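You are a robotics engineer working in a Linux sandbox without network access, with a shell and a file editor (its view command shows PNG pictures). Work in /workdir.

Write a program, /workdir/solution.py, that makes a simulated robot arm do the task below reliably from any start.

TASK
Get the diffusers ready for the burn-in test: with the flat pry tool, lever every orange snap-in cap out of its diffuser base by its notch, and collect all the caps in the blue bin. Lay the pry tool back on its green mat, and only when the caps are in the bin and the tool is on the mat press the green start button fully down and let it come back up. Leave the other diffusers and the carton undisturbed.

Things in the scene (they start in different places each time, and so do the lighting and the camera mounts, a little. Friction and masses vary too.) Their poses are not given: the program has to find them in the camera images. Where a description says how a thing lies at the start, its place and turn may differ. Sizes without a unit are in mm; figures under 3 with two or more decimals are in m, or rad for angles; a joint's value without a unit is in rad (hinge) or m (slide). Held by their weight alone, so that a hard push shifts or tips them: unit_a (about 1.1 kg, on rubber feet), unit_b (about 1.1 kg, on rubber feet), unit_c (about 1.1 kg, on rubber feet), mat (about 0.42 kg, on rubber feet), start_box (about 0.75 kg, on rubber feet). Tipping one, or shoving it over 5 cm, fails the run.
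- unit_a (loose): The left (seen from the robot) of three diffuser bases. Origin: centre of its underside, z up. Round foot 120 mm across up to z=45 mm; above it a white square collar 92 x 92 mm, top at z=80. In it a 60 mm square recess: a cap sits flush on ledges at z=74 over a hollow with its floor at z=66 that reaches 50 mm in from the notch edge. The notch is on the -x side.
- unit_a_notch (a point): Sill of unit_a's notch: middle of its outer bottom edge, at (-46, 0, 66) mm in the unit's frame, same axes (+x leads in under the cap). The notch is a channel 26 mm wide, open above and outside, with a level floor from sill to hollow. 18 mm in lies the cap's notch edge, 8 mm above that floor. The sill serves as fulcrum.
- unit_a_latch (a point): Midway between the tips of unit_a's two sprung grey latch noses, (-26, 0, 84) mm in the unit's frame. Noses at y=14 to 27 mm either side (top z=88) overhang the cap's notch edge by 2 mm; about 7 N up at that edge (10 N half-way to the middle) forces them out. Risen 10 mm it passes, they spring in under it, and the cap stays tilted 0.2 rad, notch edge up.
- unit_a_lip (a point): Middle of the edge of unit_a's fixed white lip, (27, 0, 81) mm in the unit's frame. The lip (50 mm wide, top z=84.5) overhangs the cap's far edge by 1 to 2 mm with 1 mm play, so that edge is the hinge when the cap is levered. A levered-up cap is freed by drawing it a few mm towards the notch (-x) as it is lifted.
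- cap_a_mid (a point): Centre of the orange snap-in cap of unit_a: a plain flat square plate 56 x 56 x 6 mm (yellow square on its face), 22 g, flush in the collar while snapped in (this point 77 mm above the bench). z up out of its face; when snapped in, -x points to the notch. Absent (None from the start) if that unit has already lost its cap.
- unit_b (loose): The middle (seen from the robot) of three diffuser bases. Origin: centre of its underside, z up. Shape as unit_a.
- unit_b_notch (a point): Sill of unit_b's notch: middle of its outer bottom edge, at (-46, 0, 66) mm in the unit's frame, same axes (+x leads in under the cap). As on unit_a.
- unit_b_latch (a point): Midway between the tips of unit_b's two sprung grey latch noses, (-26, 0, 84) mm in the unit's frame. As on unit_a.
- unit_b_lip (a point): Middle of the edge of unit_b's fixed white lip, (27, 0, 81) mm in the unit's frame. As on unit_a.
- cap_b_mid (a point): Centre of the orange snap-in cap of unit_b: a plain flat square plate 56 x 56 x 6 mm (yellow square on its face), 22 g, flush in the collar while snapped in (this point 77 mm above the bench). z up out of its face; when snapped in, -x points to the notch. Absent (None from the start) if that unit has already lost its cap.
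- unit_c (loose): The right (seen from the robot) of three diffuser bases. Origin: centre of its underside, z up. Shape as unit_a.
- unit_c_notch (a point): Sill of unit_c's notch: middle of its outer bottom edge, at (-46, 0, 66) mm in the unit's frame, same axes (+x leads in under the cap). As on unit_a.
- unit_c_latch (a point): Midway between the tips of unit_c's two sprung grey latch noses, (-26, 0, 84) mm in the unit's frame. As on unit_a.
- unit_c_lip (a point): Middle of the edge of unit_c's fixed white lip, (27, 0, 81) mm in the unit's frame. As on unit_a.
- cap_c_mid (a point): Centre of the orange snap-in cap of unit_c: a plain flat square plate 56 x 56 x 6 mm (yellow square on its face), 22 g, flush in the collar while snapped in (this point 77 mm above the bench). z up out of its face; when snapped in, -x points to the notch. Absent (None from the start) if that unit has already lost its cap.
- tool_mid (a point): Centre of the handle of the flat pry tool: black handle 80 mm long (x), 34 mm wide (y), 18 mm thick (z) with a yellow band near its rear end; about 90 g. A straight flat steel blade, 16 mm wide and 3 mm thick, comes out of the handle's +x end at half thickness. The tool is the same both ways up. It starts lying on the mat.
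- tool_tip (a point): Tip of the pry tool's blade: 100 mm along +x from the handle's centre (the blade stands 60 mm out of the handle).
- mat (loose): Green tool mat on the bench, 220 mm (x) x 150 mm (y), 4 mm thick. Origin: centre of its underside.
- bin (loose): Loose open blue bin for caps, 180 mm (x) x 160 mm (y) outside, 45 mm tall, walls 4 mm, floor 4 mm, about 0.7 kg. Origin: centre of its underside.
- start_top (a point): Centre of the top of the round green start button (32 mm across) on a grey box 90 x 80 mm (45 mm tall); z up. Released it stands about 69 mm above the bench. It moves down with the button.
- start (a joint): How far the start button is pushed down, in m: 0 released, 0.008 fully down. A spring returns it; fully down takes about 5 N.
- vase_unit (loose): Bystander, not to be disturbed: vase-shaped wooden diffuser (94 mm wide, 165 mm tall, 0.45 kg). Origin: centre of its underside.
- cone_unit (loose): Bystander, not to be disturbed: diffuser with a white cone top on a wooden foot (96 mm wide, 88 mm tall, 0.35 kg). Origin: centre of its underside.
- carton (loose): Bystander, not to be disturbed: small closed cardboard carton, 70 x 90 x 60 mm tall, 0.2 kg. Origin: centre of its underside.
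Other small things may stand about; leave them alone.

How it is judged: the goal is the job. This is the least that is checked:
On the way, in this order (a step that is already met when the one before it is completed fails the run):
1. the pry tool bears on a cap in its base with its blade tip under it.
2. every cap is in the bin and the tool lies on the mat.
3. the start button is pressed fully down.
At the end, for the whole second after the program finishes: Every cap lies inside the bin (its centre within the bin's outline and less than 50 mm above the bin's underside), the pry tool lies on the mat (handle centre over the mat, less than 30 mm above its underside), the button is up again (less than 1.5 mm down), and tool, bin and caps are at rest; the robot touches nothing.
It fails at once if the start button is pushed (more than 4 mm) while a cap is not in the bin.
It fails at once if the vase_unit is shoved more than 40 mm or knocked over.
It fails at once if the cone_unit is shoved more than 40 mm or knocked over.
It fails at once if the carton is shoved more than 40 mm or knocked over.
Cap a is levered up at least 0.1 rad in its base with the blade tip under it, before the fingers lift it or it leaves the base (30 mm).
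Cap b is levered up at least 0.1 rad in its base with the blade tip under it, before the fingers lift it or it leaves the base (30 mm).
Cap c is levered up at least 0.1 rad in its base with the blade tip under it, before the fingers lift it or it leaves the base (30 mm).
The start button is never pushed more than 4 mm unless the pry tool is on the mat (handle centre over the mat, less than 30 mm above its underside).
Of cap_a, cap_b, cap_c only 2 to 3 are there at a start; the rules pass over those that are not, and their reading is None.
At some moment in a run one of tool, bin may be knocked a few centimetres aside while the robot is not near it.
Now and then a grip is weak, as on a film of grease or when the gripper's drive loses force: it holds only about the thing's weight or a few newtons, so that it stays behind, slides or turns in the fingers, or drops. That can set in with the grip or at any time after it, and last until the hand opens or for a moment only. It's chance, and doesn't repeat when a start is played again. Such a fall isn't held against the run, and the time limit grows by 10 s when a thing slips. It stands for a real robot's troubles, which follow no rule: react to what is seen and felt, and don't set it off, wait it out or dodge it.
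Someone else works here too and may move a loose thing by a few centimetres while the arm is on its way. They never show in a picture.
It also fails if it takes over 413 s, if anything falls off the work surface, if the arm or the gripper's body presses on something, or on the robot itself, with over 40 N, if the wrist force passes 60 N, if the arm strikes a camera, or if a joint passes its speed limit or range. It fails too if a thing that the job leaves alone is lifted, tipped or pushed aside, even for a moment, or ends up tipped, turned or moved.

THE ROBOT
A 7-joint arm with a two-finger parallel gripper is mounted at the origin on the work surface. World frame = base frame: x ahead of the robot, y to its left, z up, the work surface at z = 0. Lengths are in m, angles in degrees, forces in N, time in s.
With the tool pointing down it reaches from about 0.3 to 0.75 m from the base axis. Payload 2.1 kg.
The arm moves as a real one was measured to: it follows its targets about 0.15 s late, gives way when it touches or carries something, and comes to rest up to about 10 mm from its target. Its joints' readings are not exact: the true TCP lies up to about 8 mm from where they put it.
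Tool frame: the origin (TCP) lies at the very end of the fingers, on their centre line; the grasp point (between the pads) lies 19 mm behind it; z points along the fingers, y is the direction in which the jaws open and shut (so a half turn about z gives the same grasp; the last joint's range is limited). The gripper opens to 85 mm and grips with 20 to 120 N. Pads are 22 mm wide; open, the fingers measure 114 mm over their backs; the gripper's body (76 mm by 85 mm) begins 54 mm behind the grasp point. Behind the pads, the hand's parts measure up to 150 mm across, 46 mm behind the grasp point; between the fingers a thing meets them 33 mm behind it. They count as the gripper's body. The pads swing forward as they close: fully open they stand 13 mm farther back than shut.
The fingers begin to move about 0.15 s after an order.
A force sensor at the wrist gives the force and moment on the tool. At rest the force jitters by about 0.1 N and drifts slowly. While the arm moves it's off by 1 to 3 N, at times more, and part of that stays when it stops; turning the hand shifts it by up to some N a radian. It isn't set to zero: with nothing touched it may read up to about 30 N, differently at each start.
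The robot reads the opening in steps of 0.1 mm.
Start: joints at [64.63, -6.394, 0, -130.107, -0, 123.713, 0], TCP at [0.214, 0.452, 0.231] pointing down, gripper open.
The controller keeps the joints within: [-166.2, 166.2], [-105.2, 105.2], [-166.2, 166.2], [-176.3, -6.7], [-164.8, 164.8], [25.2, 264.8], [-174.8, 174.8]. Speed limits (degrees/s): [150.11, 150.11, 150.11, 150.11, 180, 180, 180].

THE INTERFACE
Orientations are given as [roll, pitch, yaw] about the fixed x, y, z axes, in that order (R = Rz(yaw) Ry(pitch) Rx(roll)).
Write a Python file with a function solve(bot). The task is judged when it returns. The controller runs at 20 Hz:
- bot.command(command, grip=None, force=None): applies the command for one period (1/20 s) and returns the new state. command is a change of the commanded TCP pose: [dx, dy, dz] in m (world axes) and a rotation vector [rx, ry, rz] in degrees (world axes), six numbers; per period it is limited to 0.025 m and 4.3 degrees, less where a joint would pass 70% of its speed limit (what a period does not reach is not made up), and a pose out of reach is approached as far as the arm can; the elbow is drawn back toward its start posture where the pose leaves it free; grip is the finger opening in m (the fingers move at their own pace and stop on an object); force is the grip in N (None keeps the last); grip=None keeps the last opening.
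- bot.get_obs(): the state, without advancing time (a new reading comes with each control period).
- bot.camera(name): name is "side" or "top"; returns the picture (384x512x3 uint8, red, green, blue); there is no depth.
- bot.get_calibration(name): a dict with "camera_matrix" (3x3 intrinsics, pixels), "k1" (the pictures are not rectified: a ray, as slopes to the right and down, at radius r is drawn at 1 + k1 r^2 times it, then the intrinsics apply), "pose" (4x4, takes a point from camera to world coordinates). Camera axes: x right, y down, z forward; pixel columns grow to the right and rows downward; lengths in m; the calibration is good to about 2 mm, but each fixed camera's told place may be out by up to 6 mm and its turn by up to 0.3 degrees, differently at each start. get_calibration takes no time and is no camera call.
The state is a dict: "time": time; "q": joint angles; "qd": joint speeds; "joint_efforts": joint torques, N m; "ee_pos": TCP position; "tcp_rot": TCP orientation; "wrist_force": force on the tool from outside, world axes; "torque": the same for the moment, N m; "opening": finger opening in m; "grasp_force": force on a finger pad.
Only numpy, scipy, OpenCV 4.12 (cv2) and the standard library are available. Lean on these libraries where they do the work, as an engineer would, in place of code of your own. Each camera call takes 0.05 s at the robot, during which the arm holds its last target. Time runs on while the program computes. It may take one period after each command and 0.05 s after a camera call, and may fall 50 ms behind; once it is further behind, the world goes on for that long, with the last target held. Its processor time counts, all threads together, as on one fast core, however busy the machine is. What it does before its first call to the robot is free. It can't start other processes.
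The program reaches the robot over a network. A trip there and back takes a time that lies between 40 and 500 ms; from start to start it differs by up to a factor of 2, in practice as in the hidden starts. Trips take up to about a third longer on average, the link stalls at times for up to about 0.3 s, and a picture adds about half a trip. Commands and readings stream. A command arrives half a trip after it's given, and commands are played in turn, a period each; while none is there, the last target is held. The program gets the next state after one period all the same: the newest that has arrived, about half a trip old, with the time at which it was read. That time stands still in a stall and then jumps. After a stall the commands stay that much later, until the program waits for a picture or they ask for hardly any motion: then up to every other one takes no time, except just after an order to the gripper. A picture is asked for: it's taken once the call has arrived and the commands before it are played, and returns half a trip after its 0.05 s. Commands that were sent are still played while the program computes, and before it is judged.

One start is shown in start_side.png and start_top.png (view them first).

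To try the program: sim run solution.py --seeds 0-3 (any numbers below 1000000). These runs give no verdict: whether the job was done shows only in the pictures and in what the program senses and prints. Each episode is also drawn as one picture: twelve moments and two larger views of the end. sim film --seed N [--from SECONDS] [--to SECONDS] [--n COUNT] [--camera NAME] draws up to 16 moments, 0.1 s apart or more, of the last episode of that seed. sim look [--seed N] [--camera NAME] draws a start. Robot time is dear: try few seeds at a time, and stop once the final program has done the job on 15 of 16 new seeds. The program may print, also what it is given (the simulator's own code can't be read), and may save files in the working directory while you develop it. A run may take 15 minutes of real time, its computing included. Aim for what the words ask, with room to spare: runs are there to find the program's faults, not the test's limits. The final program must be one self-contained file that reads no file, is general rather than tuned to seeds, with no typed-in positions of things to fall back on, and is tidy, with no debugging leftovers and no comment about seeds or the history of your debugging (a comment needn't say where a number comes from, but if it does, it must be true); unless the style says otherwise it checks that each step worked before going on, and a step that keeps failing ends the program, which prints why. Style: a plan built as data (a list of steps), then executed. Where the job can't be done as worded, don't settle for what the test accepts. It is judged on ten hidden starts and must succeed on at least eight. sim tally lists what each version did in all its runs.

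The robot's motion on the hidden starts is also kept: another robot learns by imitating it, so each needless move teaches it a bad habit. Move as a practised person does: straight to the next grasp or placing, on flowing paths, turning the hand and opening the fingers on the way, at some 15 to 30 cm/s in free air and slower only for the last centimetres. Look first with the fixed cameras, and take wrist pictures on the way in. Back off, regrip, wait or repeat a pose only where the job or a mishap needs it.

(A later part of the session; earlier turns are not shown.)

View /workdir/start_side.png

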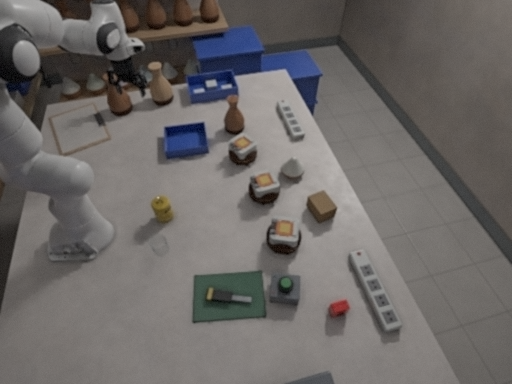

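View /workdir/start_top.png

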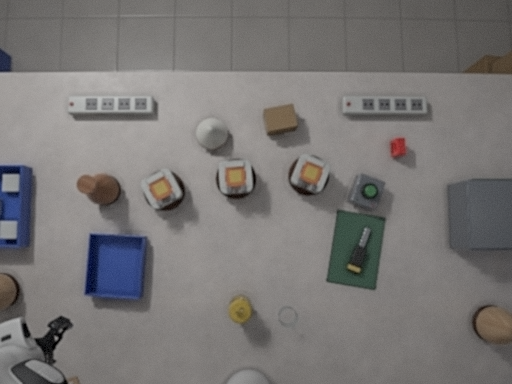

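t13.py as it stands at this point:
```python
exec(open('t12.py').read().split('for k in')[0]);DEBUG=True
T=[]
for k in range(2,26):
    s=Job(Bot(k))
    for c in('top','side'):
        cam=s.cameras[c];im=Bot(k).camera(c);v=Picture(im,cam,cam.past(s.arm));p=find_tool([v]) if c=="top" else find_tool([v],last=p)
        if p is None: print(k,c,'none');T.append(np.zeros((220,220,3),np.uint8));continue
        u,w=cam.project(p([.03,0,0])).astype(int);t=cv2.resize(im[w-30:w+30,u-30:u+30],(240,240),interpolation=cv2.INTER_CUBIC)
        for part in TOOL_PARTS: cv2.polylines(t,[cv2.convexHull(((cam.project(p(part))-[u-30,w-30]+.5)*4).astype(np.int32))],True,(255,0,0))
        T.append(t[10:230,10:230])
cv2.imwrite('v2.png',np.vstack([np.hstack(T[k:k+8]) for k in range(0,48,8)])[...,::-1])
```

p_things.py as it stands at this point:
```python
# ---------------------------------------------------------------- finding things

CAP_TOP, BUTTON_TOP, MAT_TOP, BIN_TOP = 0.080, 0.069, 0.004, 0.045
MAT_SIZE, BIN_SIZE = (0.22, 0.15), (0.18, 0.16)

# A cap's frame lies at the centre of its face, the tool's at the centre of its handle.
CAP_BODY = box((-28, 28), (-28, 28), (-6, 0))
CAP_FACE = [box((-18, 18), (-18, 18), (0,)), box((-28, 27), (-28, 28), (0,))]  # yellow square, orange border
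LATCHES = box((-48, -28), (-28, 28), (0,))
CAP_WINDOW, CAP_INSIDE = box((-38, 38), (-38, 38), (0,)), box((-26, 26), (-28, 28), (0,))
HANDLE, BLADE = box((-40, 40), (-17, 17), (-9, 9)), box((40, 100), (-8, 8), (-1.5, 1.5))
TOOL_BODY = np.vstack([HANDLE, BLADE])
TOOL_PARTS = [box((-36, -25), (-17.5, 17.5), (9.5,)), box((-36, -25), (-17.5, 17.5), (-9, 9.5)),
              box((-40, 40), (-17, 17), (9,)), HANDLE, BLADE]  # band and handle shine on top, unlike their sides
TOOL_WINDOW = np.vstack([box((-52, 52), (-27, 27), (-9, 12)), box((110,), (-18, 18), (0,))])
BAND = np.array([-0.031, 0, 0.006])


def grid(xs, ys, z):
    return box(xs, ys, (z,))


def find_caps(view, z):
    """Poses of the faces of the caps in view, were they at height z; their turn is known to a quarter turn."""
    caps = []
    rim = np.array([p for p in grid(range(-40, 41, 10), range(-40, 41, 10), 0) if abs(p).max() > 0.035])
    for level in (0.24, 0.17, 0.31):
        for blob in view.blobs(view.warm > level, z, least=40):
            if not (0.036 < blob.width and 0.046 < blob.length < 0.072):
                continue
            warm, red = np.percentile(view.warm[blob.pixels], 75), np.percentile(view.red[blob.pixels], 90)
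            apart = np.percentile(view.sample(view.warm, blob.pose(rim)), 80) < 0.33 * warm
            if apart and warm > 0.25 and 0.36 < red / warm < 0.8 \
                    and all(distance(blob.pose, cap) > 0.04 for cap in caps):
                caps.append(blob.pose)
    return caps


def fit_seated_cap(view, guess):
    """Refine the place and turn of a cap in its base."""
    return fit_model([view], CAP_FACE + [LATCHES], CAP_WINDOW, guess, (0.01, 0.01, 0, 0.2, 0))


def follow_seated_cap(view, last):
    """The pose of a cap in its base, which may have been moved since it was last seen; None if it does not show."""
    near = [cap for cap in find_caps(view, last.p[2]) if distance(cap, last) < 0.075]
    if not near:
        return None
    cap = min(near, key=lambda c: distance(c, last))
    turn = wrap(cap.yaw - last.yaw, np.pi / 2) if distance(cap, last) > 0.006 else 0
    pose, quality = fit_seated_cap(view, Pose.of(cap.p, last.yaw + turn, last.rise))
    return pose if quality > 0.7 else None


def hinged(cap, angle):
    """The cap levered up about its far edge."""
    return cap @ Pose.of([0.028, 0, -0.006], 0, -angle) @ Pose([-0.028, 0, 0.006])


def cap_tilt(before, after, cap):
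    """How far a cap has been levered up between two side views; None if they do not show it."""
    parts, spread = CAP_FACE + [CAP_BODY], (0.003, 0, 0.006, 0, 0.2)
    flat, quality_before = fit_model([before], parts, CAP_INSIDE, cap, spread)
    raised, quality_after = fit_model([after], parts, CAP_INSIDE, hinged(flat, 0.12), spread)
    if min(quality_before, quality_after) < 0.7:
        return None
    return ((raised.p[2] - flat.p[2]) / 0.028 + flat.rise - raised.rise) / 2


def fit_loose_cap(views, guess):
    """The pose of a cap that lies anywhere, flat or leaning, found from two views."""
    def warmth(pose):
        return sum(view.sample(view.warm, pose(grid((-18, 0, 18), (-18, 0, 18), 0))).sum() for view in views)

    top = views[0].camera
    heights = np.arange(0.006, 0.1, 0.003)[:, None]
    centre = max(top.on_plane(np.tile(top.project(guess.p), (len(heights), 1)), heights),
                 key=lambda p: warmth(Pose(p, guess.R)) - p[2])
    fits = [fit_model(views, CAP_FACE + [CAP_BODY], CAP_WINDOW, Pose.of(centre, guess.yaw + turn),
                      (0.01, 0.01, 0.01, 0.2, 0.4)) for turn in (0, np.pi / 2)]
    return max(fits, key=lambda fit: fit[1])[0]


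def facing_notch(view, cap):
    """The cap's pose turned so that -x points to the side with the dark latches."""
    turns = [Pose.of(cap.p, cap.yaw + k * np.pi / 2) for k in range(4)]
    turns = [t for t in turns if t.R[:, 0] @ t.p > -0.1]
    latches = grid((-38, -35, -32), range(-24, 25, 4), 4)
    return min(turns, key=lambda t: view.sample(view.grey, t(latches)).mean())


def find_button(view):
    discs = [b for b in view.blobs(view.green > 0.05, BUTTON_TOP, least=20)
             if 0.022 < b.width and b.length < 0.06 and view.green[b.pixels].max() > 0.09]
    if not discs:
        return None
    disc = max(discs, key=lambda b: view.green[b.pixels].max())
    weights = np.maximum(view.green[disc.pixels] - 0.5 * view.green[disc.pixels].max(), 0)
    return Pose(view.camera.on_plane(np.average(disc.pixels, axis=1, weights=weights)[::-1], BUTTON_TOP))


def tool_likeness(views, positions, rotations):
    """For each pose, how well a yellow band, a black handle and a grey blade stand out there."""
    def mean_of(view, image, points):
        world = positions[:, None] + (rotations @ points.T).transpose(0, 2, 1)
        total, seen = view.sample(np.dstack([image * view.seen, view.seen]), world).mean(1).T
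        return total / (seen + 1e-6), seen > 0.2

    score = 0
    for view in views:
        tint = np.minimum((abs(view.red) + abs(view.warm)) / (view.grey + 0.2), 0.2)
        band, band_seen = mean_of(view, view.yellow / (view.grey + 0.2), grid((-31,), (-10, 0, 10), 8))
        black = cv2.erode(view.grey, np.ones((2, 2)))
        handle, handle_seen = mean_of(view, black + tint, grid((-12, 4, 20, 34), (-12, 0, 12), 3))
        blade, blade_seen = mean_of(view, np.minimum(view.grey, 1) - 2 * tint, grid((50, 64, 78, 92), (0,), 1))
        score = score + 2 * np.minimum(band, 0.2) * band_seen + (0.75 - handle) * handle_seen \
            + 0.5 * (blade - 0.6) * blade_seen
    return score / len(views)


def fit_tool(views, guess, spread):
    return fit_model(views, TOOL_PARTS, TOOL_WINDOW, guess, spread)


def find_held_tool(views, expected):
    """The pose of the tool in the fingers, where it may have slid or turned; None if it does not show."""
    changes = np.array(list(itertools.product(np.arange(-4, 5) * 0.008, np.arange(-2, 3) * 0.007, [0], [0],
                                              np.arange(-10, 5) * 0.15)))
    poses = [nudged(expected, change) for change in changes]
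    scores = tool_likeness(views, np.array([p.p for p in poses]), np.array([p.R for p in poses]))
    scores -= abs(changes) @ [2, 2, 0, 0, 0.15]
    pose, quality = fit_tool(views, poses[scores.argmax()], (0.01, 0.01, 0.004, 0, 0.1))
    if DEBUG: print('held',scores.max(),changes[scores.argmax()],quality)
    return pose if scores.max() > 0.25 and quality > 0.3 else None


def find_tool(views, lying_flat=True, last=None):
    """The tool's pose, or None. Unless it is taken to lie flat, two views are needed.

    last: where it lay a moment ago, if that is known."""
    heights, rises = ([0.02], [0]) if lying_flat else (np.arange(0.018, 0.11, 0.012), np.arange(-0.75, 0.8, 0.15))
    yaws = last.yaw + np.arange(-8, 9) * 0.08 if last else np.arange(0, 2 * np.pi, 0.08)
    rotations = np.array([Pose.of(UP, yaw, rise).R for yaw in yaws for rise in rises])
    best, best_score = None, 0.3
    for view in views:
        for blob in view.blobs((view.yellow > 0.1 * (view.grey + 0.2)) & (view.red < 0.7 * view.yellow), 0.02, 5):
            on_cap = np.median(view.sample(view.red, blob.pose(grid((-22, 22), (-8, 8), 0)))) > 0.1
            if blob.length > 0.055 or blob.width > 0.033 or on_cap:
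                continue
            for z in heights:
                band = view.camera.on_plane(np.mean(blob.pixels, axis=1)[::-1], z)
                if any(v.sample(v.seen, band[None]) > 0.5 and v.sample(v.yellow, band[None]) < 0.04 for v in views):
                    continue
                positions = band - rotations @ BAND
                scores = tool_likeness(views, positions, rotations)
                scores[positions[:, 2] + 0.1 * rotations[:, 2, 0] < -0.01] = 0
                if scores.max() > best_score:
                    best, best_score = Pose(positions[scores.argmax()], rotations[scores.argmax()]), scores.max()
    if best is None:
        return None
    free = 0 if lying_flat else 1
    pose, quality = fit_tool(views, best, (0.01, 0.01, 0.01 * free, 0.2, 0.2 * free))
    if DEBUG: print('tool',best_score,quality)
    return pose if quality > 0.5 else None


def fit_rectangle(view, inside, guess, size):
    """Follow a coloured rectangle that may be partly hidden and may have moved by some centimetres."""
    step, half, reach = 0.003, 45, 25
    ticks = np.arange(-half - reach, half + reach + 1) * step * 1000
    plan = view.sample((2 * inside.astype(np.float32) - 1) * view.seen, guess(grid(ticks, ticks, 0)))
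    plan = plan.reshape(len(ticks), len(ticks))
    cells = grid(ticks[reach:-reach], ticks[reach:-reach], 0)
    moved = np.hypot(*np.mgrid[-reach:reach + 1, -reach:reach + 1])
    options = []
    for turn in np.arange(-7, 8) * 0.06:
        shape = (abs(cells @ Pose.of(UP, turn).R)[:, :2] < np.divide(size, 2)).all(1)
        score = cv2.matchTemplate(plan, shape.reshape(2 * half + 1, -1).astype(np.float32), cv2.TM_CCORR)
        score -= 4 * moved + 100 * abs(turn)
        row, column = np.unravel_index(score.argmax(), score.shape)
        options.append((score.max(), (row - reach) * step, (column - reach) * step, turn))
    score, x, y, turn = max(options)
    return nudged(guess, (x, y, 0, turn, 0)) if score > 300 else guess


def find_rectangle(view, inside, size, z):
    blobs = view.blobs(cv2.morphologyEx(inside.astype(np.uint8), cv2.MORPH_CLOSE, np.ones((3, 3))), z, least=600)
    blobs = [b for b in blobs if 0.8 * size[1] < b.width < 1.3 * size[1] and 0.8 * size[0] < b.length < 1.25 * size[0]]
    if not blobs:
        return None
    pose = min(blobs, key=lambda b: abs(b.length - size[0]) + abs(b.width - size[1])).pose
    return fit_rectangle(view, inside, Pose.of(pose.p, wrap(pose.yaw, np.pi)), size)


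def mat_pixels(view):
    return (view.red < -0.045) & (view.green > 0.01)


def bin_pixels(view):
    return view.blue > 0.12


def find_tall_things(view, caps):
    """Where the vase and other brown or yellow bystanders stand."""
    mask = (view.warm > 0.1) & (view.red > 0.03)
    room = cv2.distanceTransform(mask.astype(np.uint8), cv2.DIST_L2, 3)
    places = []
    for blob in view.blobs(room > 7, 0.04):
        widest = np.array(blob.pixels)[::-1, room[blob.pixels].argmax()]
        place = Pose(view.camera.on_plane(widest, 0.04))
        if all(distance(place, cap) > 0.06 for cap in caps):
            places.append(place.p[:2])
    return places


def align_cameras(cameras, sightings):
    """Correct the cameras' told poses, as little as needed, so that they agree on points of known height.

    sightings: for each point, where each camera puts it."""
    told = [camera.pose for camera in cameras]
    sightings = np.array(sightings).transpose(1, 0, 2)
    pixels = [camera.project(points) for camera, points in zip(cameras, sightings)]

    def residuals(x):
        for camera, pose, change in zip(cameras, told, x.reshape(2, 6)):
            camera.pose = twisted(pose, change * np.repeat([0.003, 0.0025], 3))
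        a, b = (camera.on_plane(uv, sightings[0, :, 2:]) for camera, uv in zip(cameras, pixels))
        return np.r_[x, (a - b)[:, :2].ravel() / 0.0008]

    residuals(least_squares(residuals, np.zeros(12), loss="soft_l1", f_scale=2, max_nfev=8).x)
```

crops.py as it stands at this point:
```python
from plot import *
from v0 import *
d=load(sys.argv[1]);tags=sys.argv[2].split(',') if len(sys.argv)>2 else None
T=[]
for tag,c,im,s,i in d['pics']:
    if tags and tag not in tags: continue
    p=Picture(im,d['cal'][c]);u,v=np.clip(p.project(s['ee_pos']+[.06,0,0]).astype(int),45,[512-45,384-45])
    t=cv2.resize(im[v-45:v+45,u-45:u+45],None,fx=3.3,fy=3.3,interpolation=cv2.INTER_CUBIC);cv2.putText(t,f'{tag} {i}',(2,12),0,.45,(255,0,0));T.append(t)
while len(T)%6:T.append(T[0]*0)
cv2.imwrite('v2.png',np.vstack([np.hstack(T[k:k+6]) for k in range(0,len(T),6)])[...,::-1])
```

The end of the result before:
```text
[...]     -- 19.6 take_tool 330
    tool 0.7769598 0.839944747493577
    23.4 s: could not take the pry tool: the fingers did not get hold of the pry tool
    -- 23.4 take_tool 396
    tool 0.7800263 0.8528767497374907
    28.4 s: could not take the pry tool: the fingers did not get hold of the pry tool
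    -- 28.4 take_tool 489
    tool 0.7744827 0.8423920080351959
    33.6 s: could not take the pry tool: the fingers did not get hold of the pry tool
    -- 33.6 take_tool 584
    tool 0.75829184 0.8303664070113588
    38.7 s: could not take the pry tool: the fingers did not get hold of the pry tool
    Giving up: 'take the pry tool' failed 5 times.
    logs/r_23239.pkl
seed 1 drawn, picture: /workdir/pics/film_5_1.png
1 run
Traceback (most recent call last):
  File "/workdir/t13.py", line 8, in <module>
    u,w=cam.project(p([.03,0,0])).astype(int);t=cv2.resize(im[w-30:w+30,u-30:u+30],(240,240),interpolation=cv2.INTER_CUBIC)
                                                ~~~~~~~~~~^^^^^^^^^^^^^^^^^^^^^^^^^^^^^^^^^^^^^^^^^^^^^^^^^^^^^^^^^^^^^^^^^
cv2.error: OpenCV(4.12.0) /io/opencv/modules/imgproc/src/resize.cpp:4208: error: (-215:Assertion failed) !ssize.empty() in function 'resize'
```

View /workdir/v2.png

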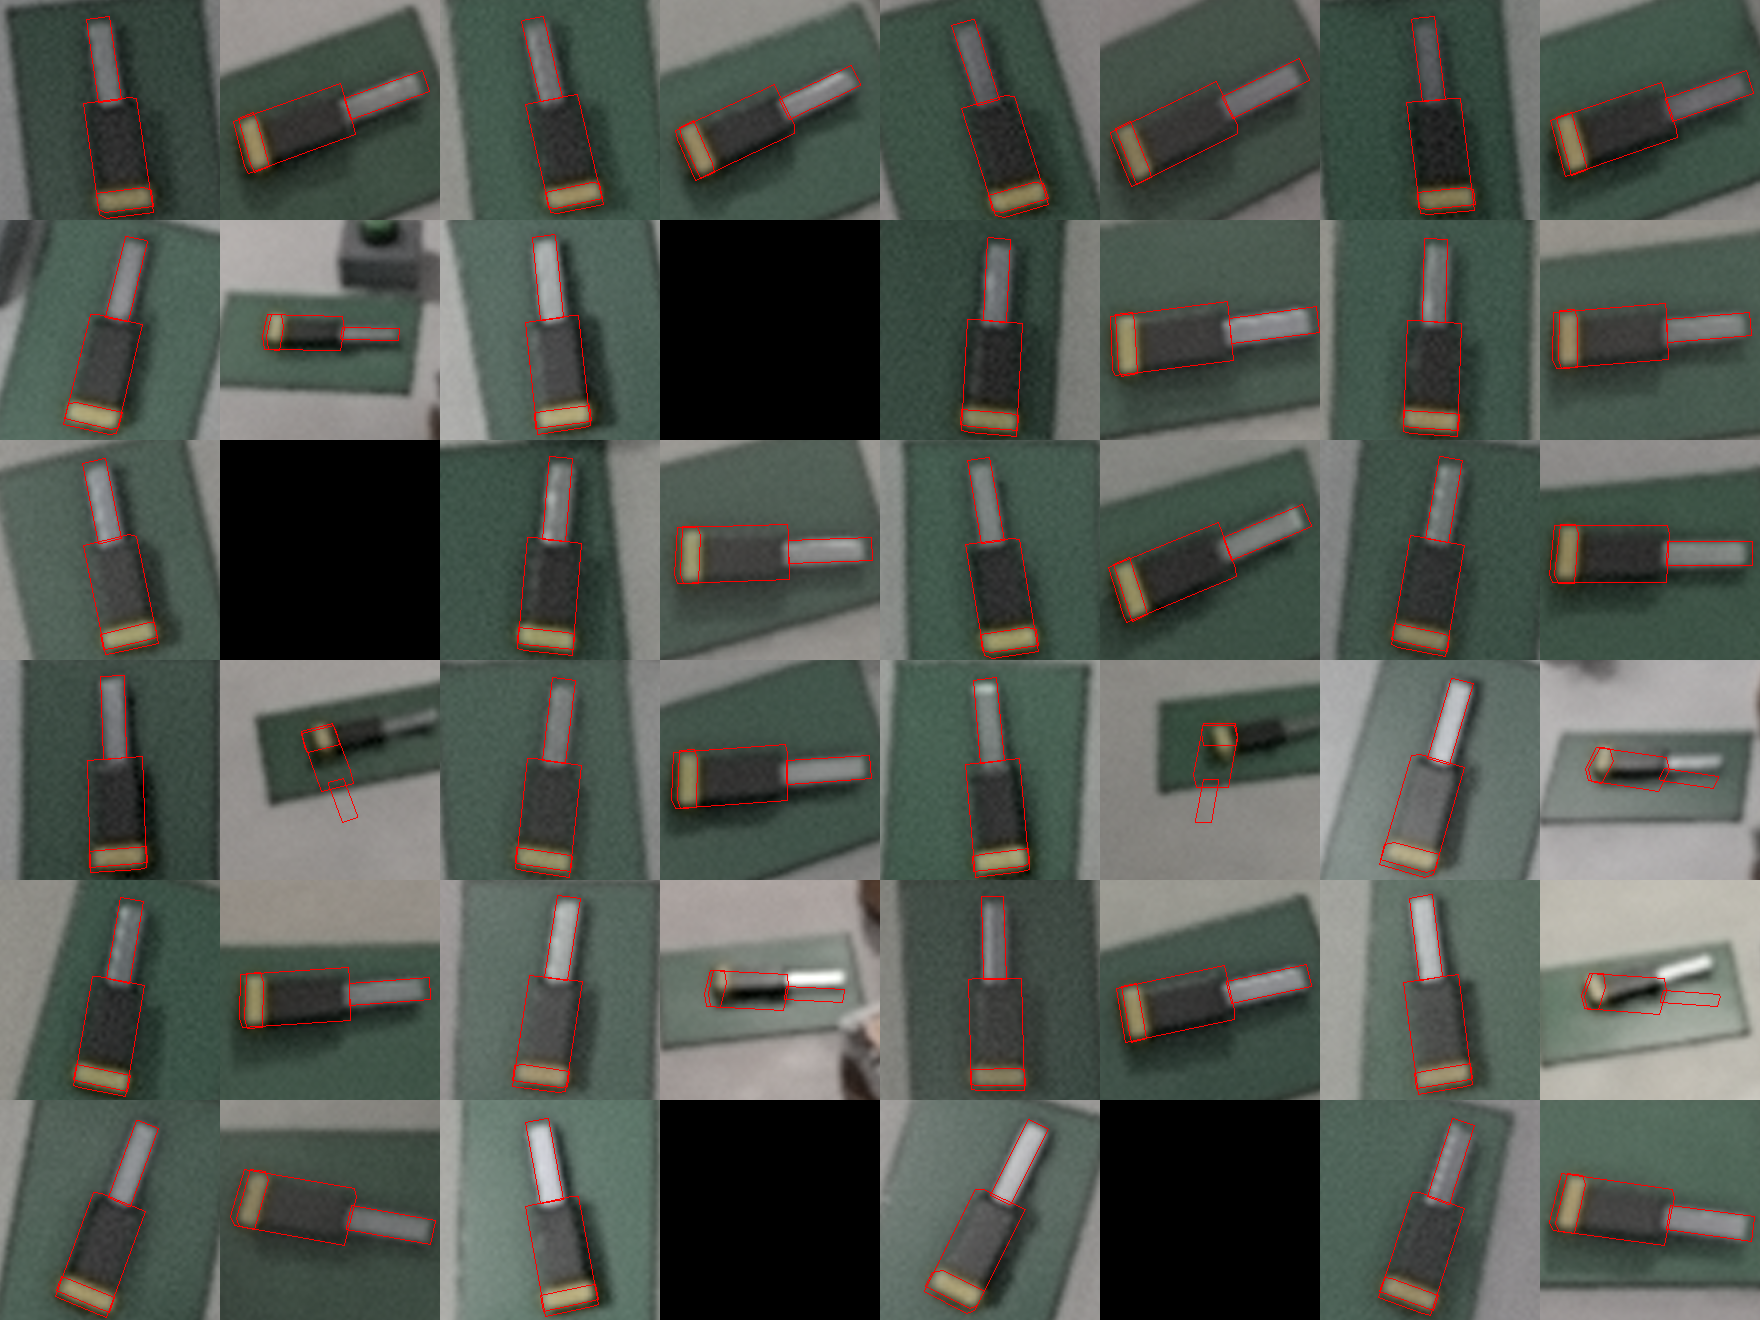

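```bash
cd /workdir; python3 - <<'E'
s=open('p_things.py').read()
a=s.index('def tool_likeness');b=s.index('def fit_tool')
s=s[:a]+'''def tool_likeness(views, positions, rotations):
    """For each pose, how well a yellow band, a black handle and a grey blade stand out from what is beside them."""
    score = 0
    for view in views:
        image = np.dstack([view.grey, 3 * view.red, view.yellow / (view.grey + 0.2), np.ones_like(view.grey)])
        image *= view.seen[..., None]

        def strip(xs, ys, z):
            """Mean brightness, redness and yellowness along a strip, and whether it is in view."""
            sums = view.sample(image, positions[:, None] + (rotations @ grid(xs, ys, z).T).transpose(0, 2, 1)).mean(1)
            return sums[:, :3] / (sums[:, 3:] + 1e-6), sums[:, 3] > 0.2

        def ridge(xs, inner, outer, z):
            middle, seen = strip(xs, inner, z)
            contrasts = [np.linalg.norm((strip(xs, (y,), 0)[0] - middle)[:, :2], axis=1) for y in (-outer, outer)]
            return middle, (np.minimum(np.minimum(*contrasts), 0.4) - abs(middle[:, 1])) * seen, seen

        band, band_seen = strip((-31,), (-10, 0, 10), 8)
        handle, handle_ridge, handle_seen = ridge((-12, 4, 22, 34), (-9, 0, 9), 30, 5)
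        blade, blade_ridge, blade_seen = ridge((50, 64, 78, 92), (0,), 20, 0)
        score = score + 2 * np.minimum(band[:, 2], 0.2) * band_seen + handle_ridge + blade_ridge \\
            + 0.8 * (0.7 - handle[:, 0]) * handle_seen - np.maximum(0.5 - blade[:, 0], 0) * blade_seen
    return score / len(views)


'''+s[b:]
s=s.replace('''            if blob.length > 0.055 or blob.width > 0.033 or on_cap:''','''            if blob.length > 0.075 or blob.width > 0.033 or on_cap or last and distance(blob.pose, last) > 0.13:''')
open('p_things.py','w').write(s)
E
python3 t13.py | awk '{printf "%s %.2f %.2f; ",$1,$2,$3}'; cp v2.png v3.png; sed -i 's/for tag,c,im,s,i in/for tag,c,im,s,i,*_ in/' crops.py; python3 crops.py logs/r_23239.pkl
```

View /workdir/v3.png

View /workdir/v2.png

```text
tool 1.19 0.85; tool 1.19 0.86; tool 1.34 0.88; tool 1.26 0.87; tool 1.29 0.90; tool 1.04 0.86; tool 1.38 0.91; tool 1.32 0.88; tool 1.27 0.87; tool 0.85 0.83; tool 1.12 0.84; tool 0.70 0.69; tool 1.19 0.88; tool 1.07 0.84; tool 1.19 0.88; tool 0.99 0.89; tool 1.03 0.83; 10 0.00 0.00; tool 1.21 0.86; tool 0.97 0.86; tool 1.29 0.90; tool 1.28 0.86; tool 1.11 0.88; tool 1.20 0.84; tool 1.33 0.84; tool 0.80 0.81; tool 1.08 0.90; tool 1.22 0.83; tool 1.22 0.84; tool 0.79 0.85; tool 0.84 0.77; tool 0.65 0.49; 17 0.00 0.00; tool 1.13 0.89; tool 1.03 0.85; tool 0.83 0.83; tool 0.62 0.62; tool 0.98 0.84; tool 1.21 0.86; tool 1.02 0.85; tool 0.64 0.85; tool 1.20 0.92; tool 1.06 0.87; tool 1.08 0.81; tool 0.54 0.83; tool 1.03 0.82; tool 0.90 0.69; tool 1.06 0.86; tool 1.07 0.82;
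```

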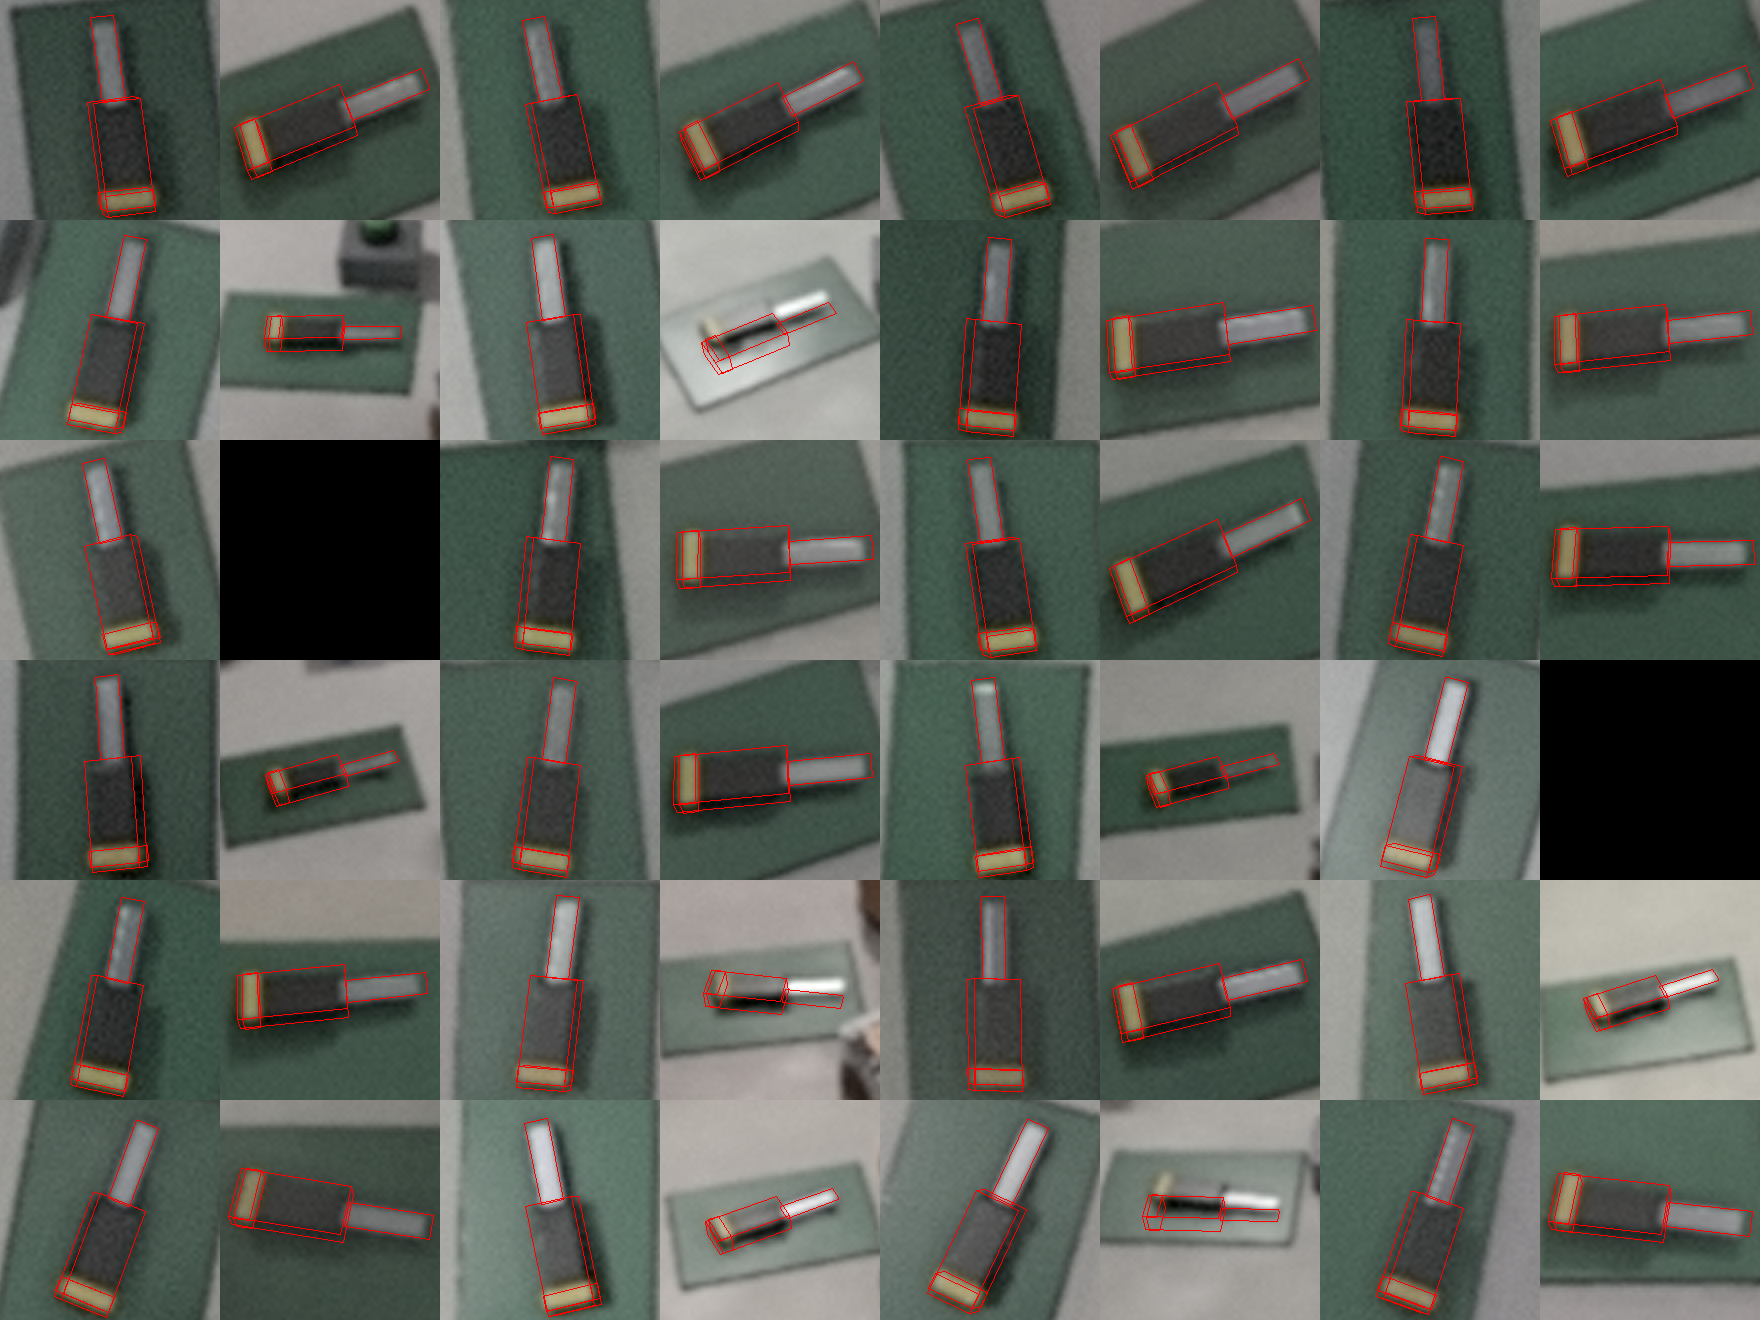

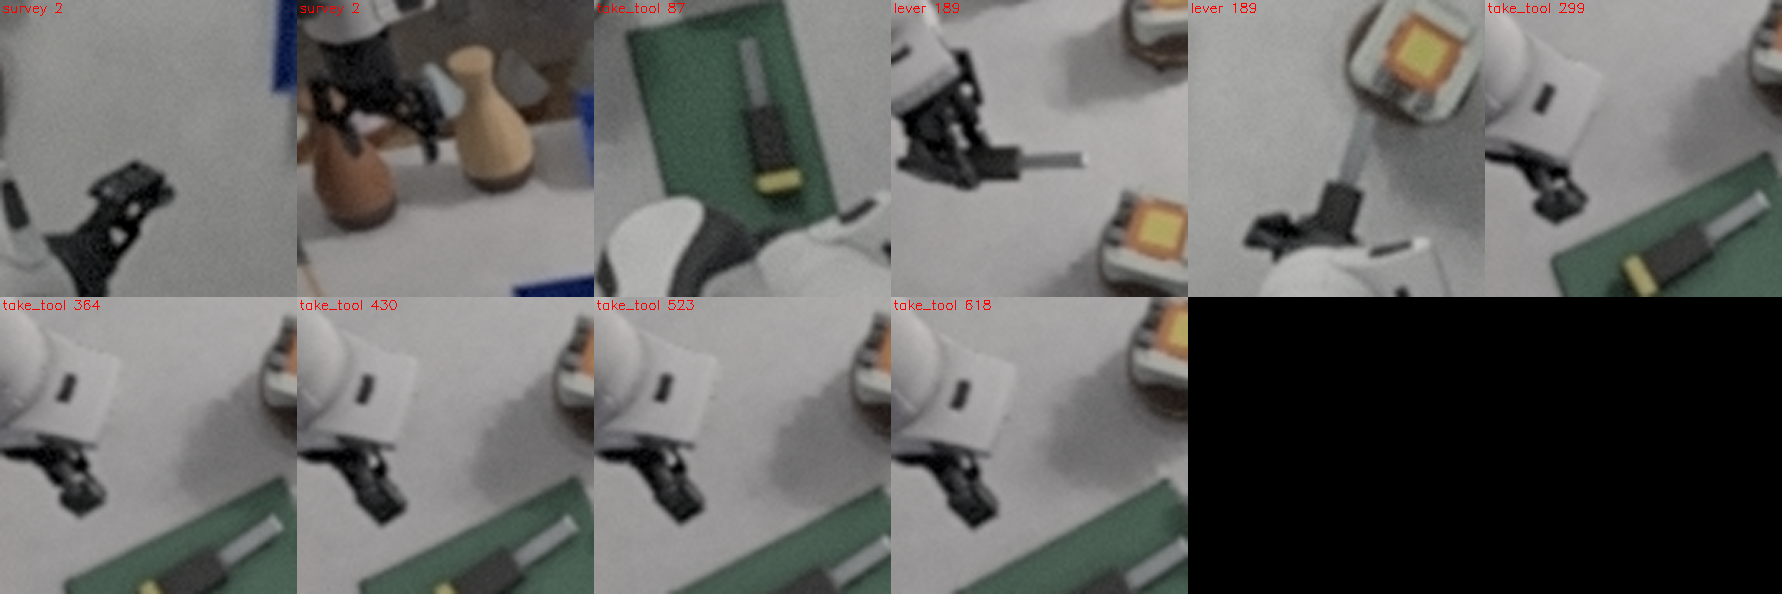

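```bash
cd /workdir; python3 plot.py logs/r_23239.pkl 0 480; cat > rep.py <<'E'
exec(open('lib.py').read())
class FakeArm:
    def __init__(s,st,off): s.state=st;s.offset=off;s.opening=st['opening']
    pose=Arm.pose
def views(d):
    C={c:Camera(d['cal'][c]) for c in d['cal']}
    for c in C: C[c].pose=Pose(*d['aligned'][c])
    out=[]
    for tag,c,im,s,i,off in d['pics']:
        a=FakeArm(s,off);v=Picture(im,C[c],C[c].past(a));v.im=im;v.arm=a;v.tag=f'{tag} {i}';v.name=c;out.append(v)
    return out
def draw(v,pose,parts,at=(.03,0,0),h=36,k=6):
    u,w=np.clip(v.camera.project(pose(at)).astype(int),h,[512-h,384-h]);im=v.im.copy();im[v.seen<.5,2]+=50
    t=cv2.resize(im[w-h:w+h,u-h:u+h],None,fx=k,fy=k,interpolation=cv2.INTER_CUBIC)
    for part in parts: cv2.polylines(t,[cv2.convexHull(((v.camera.project(pose(part))-[u-h,w-h]+.5)*k).astype(np.int32))],True,(255,0,0))
    cv2.putText(t,v.tag,(2,12),0,.45,(255,255,0));return t
def sheet(T,n=4,f='v2.png'):
    while len(T)%n:T.append(T[0]*0)
    cv2.imwrite(f,np.vstack([np.hstack(T[k:k+n]) for k in range(0,len(T),n)])[...,::-1])
E
cat > t14.py <<'E'
exec(open('rep.py').read());DEBUG=True
V=views(load('logs/r_23239.pkl'))
hold=hand_at([.0011,0,-.0082],0,np.radians(9.8));e=V[4].arm.pose@hold.inv();p=find_held_tool([V[4],V[3]],e);print(fmt(e),fmt(p))
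sheet([draw(v,x,TOOL_PARTS) for x in(e,p) for v in V[3:5]])
E
python3 t14.py
```

View /workdir/v.png

View /workdir/v2.png

```text
[(0, 'survey'), (2, 'take_tool'), (142, 'lever'), (189, 'lay_tool'), (266, 'take_tool'), (330, 'take_tool'), (396, 'take_tool'), (489, 'take_tool'), (584, 'take_tool')]
held 0.8483918 [0.    0.007 0.    0.    0.15 ] 0.8436675155484917
(428.4 -141.5 116.8 | -29.4 9.1) (433.7 -140.7 109.9 | -29.4 27.8)
```

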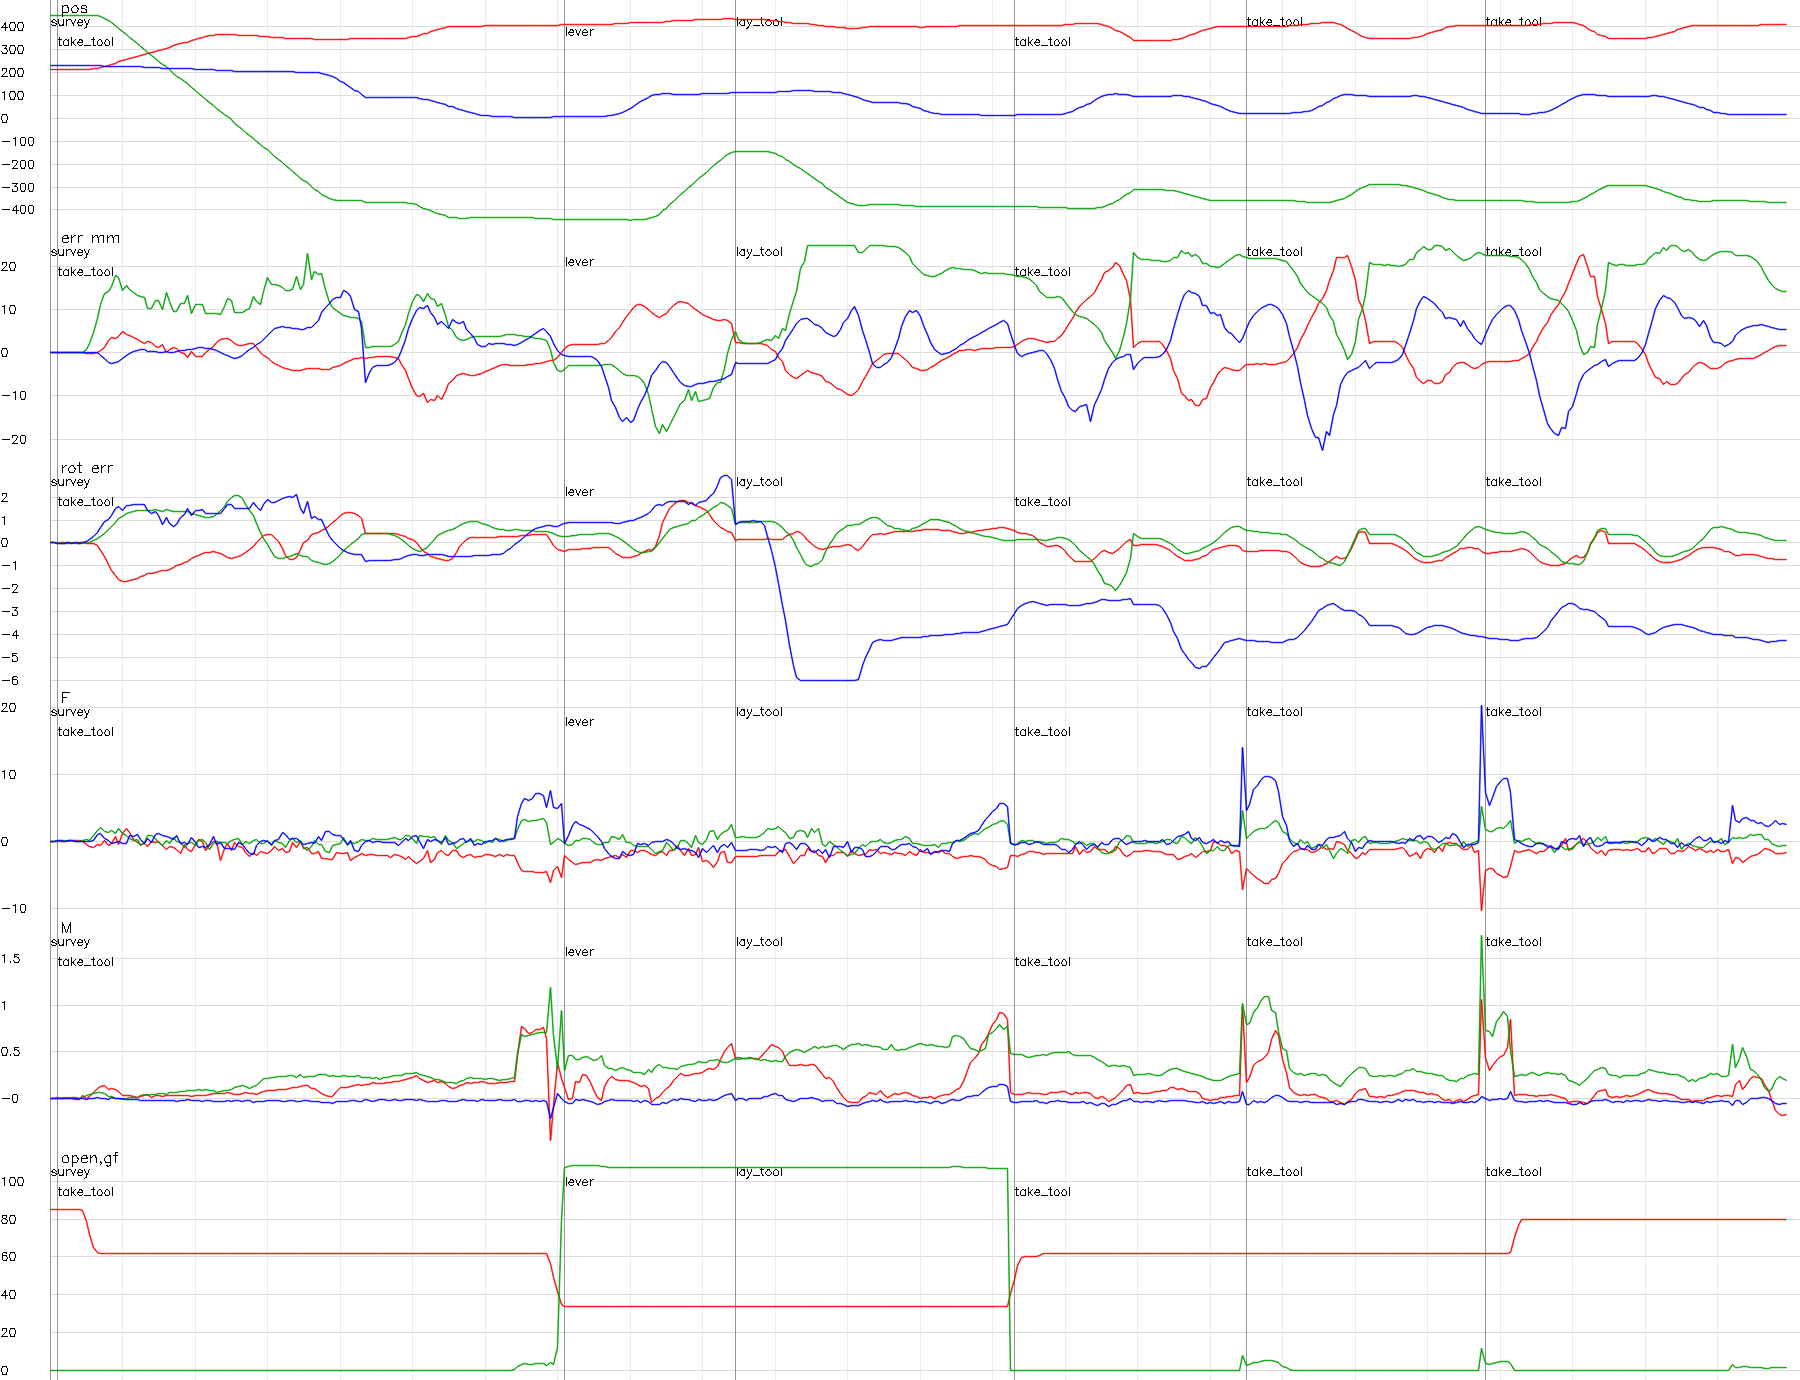

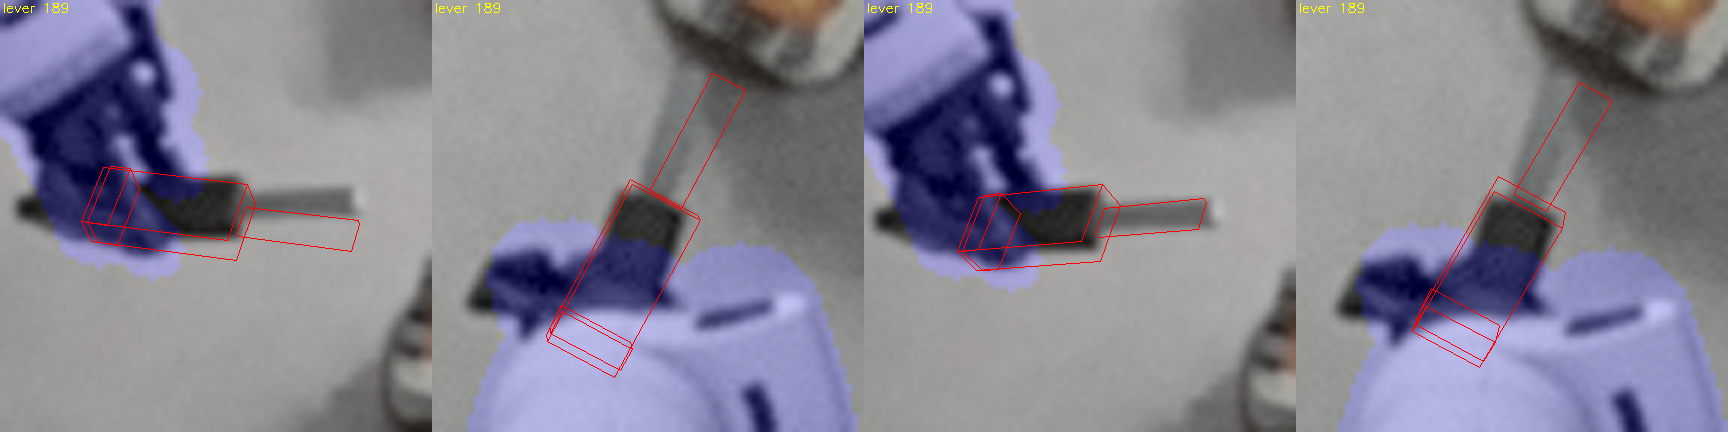

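```bash
cd /workdir; cat > t15.py <<'E'
exec(open('lib.py').read())
np.set_printoptions(precision=1)
d=load('logs/r_23239.pkl')
for i in list(range(186,222,2)):
    s=d['log'][i][0];print(i,s['q'],s['qd'],'%.3f'%np.linalg.svd(jacobian(np.radians(s['q'])))[1][-1])
def ik(P,q):
    for _ in range(60):
        f=link_frames(q)[-1]@Pose([0,0,HAND_LENGTH]);q=q+.5*np.linalg.pinv(jacobian(q),1e-3)@twist(f,P)
    return q
for z in(.045,.11):
 for tilt in (0,5,10,15,20,30):
  o=[]
  for r in(.38,.42,.46,.5,.54,.58):
    q=ik(hand_at([r,0,z],0,np.radians(tilt)),np.radians([0,20,0,-140,0,160,0]));J=jacobian(q);Jp=np.linalg.pinv(J)
    o.append('q2 %3.0f q4 %4.0f q6 %3.0f g%5.1f'%(*np.degrees(q[[1,3,5]]),abs(Jp[:,5]).max()))
  print(z,tilt,' | '.join(o))
E
python3 t15.py
```

```text
186 [ -32.4   -5.8   11.5 -158.6   -4.6  170.1    9.7] [ -4.2 -15.7  33.2 -18.5 -41.5  10.   79.6] 0.099
188 [ -33.1   -7.2   14.5 -160.1   -7.9  170.8   16.5] [ -8.5 -12.5  26.3 -12.3 -24.7   4.9  52.7] 0.086
190 [ -34.9   -8.8   17.  -161.6  -10.3  171.5   21.7] [ 0.1 -0.1 -0.  -0.  -0.  -0.   0.1] 0.079
192 [ -34.9   -8.8   17.  -161.6  -10.3  171.5   21.7] [ 0.   0.  -0.1 -0.   0.1  0.  -0.1] 0.079
194 [ -34.9   -8.8   17.  -161.6  -10.3  171.5   21.7] [ 0.   0.   0.   0.  -0.  -0.1 -0. ] 0.079
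196 [ -34.9   -8.8   17.  -161.6  -10.3  171.5   21.7] [-0.1 -0.  -0.3 -0.3  0.  -0.   0.1] 0.079
198 [ -34.9   -8.8   16.7 -161.6  -10.3  171.5   21.6] [ 1.6  0.1 -8.1 -0.3 -0.   0.  -2.9] 0.079
200 [ -34.1   -8.8   14.7 -161.6   -9.7  171.5   19.8] [ 15.2  -0.  -32.1   0.   17.5   1.4 -39.7] 0.083
202 [ -31.7   -8.8   10.2 -161.6   -6.3  171.7   13.2] [ 33.2   0.  -58.4   0.4  50.7   2.7 -92.4] 0.096
204 [ -27.8   -8.7    3.7 -161.3   -0.2  171.8    2.5] [  41.4    2.8  -66.5    5.6   66.3    0.1 -113.4] 0.115
206 [ -23.2   -8.2   -3.3 -160.4    7.5  171.8  -10.3] [  42.9    8.2  -62.    11.7   74.6    0.  -120.7] 0.105
208 [ -19.2   -7.1   -9.1 -159.    15.   171.8  -22.5] [  35.3   13.3  -53.4   17.3   75.5   -2.6 -123.4] 0.084
210 [ -16.4   -5.5  -13.9 -156.8   22.3  170.8  -34.9] [  20.4   17.4  -43.3   25.7   69.9  -17.7 -124.4] 0.073
212 [ -15.3   -3.8  -17.4 -154.1   28.2  168.6  -46.1] [   1.6   21.1  -32.1   33.3   55.9  -30.6 -119.3] 0.074
214 [ -15.6   -1.3  -20.6 -150.2   32.8  164.5  -57.8] [-10.2  25.  -23.7  38.2  28.8 -42.5 -96.3] 0.086
216 [ -17.2    1.2  -22.2 -146.6   34.9  160.5  -66. ] [-22.5  27.8 -10.8  40.2  19.4 -42.6 -83.9] 0.101
218 [ -19.8    4.   -22.7 -142.6   36.7  156.6  -73.8] [-27.9  29.6   0.2  38.3  18.7 -35.3 -72.4] 0.120
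220 [ -22.4    7.3  -22.6 -138.9   38.8  153.4  -80.8] [-22.   29.9   5.   28.2  21.1 -19.6 -56. ] 0.137
0.045 0 q2  -2 q4 -160 q6 158 g  1.0 | q2   3 q4 -153 q6 156 g  1.0 | q2   8 q4 -145 q6 154 g  1.0 | q2  13 q4 -138 q6 151 g  1.0 | q2  18 q4 -129 q6 148 g  0.9 | q2  23 q4 -121 q6 144 g  0.9
0.045 5 q2  -3 q4 -164 q6 166 g  1.3 | q2   2 q4 -157 q6 164 g  1.3 | q2   7 q4 -150 q6 162 g  1.2 | q2  12 q4 -142 q6 159 g  1.1 | q2  17 q4 -134 q6 156 g  1.1 | q2  22 q4 -126 q6 153 g  1.0
0.045 10 q2  -4 q4 -168 q6 174 g  2.0 | q2   1 q4 -161 q6 172 g  2.0 | q2   6 q4 -154 q6 170 g  1.6 | q2  11 q4 -146 q6 167 g  1.4 | q2  15 q4 -139 q6 164 g  1.3 | q2  20 q4 -131 q6 161 g  1.2
0.045 15 q2  -3 q4 -172 q6 184 g  6.2 | q2   2 q4 -165 q6 181 g  5.3 | q2   6 q4 -158 q6 179 g  2.4 | q2  10 q4 -150 q6 176 g  1.8 | q2  15 q4 -143 q6 173 g  1.5 | q2  19 q4 -135 q6 169 g  1.4
0.045 20 q2  -1 q4 -175 q6 194 g  3.4 | q2   3 q4 -168 q6 191 g  4.2 | q2   7 q4 -161 q6 188 g  3.6 | q2  11 q4 -154 q6 185 g  2.7 | q2  15 q4 -147 q6 182 g  1.9 | q2  19 q4 -139 q6 178 g  1.5
0.045 30 q2   8 q4 -179 q6 216 g  1.9 | q2  10 q4 -172 q6 212 g  1.9 | q2  12 q4 -166 q6 208 g  2.0 | q2  15 q4 -159 q6 204 g  2.0 | q2  18 q4 -152 q6 200 g  1.9 | q2  21 q4 -145 q6 196 g  1.8
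0.11 0 q2 -14 q4 -159 q6 145 g  1.0 | q2  -7 q4 -152 q6 145 g  1.0 | q2  -1 q4 -144 q6 144 g  1.0 | q2   5 q4 -137 q6 142 g  1.0 | q2  11 q4 -129 q6 139 g  1.0 | q2  16 q4 -120 q6 137 g  1.0
0.11 5 q2 -16 q4 -163 q6 152 g  1.1 | q2 -10 q4 -156 q6 152 g  1.1 | q2  -3 q4 -149 q6 151 g  1.2 | q2   3 q4 -142 q6 149 g  1.2 | q2   8 q4 -134 q6 147 g  1.1 | q2  14 q4 -126 q6 144 g  1.1
0.11 10 q2 -19 q4 -168 q6 159 g  1.2 | q2 -11 q4 -161 q6 159 g  1.3 | q2  -5 q4 -154 q6 158 g  1.4 | q2   1 q4 -146 q6 157 g  1.4 | q2   6 q4 -139 q6 155 g  1.4 | q2  12 q4 -131 q6 153 g  1.3
0.11 15 q2 -20 q4 -172 q6 167 g  1.3 | q2 -13 q4 -165 q6 167 g  1.6 | q2  -6 q4 -158 q6 167 g  1.8 | q2  -1 q4 -151 q6 165 g  1.9 | q2   5 q4 -143 q6 163 g  1.8 | q2  10 q4 -135 q6 161 g  1.6
0.11 20 q2 -21 q4 -176 q6 175 g  1.4 | q2 -13 q4 -169 q6 176 g  1.7 | q2  -7 q4 -162 q6 175 g  2.5 | q2  -1 q4 -155 q6 174 g  3.0 | q2   4 q4 -147 q6 172 g  2.5 | q2  10 q4 -140 q6 169 g  2.1
0.11 30 q2 -17 q4 -182 q6 195 g  2.4 | q2 -10 q4 -175 q6 195 g  2.8 | q2  -5 q4 -168 q6 194 g  4.8 | q2   1 q4 -161 q6 192 g  8.1 | q2   5 q4 -154 q6 190 g  6.3 | q2  10 q4 -147 q6 187 g  4.5
```

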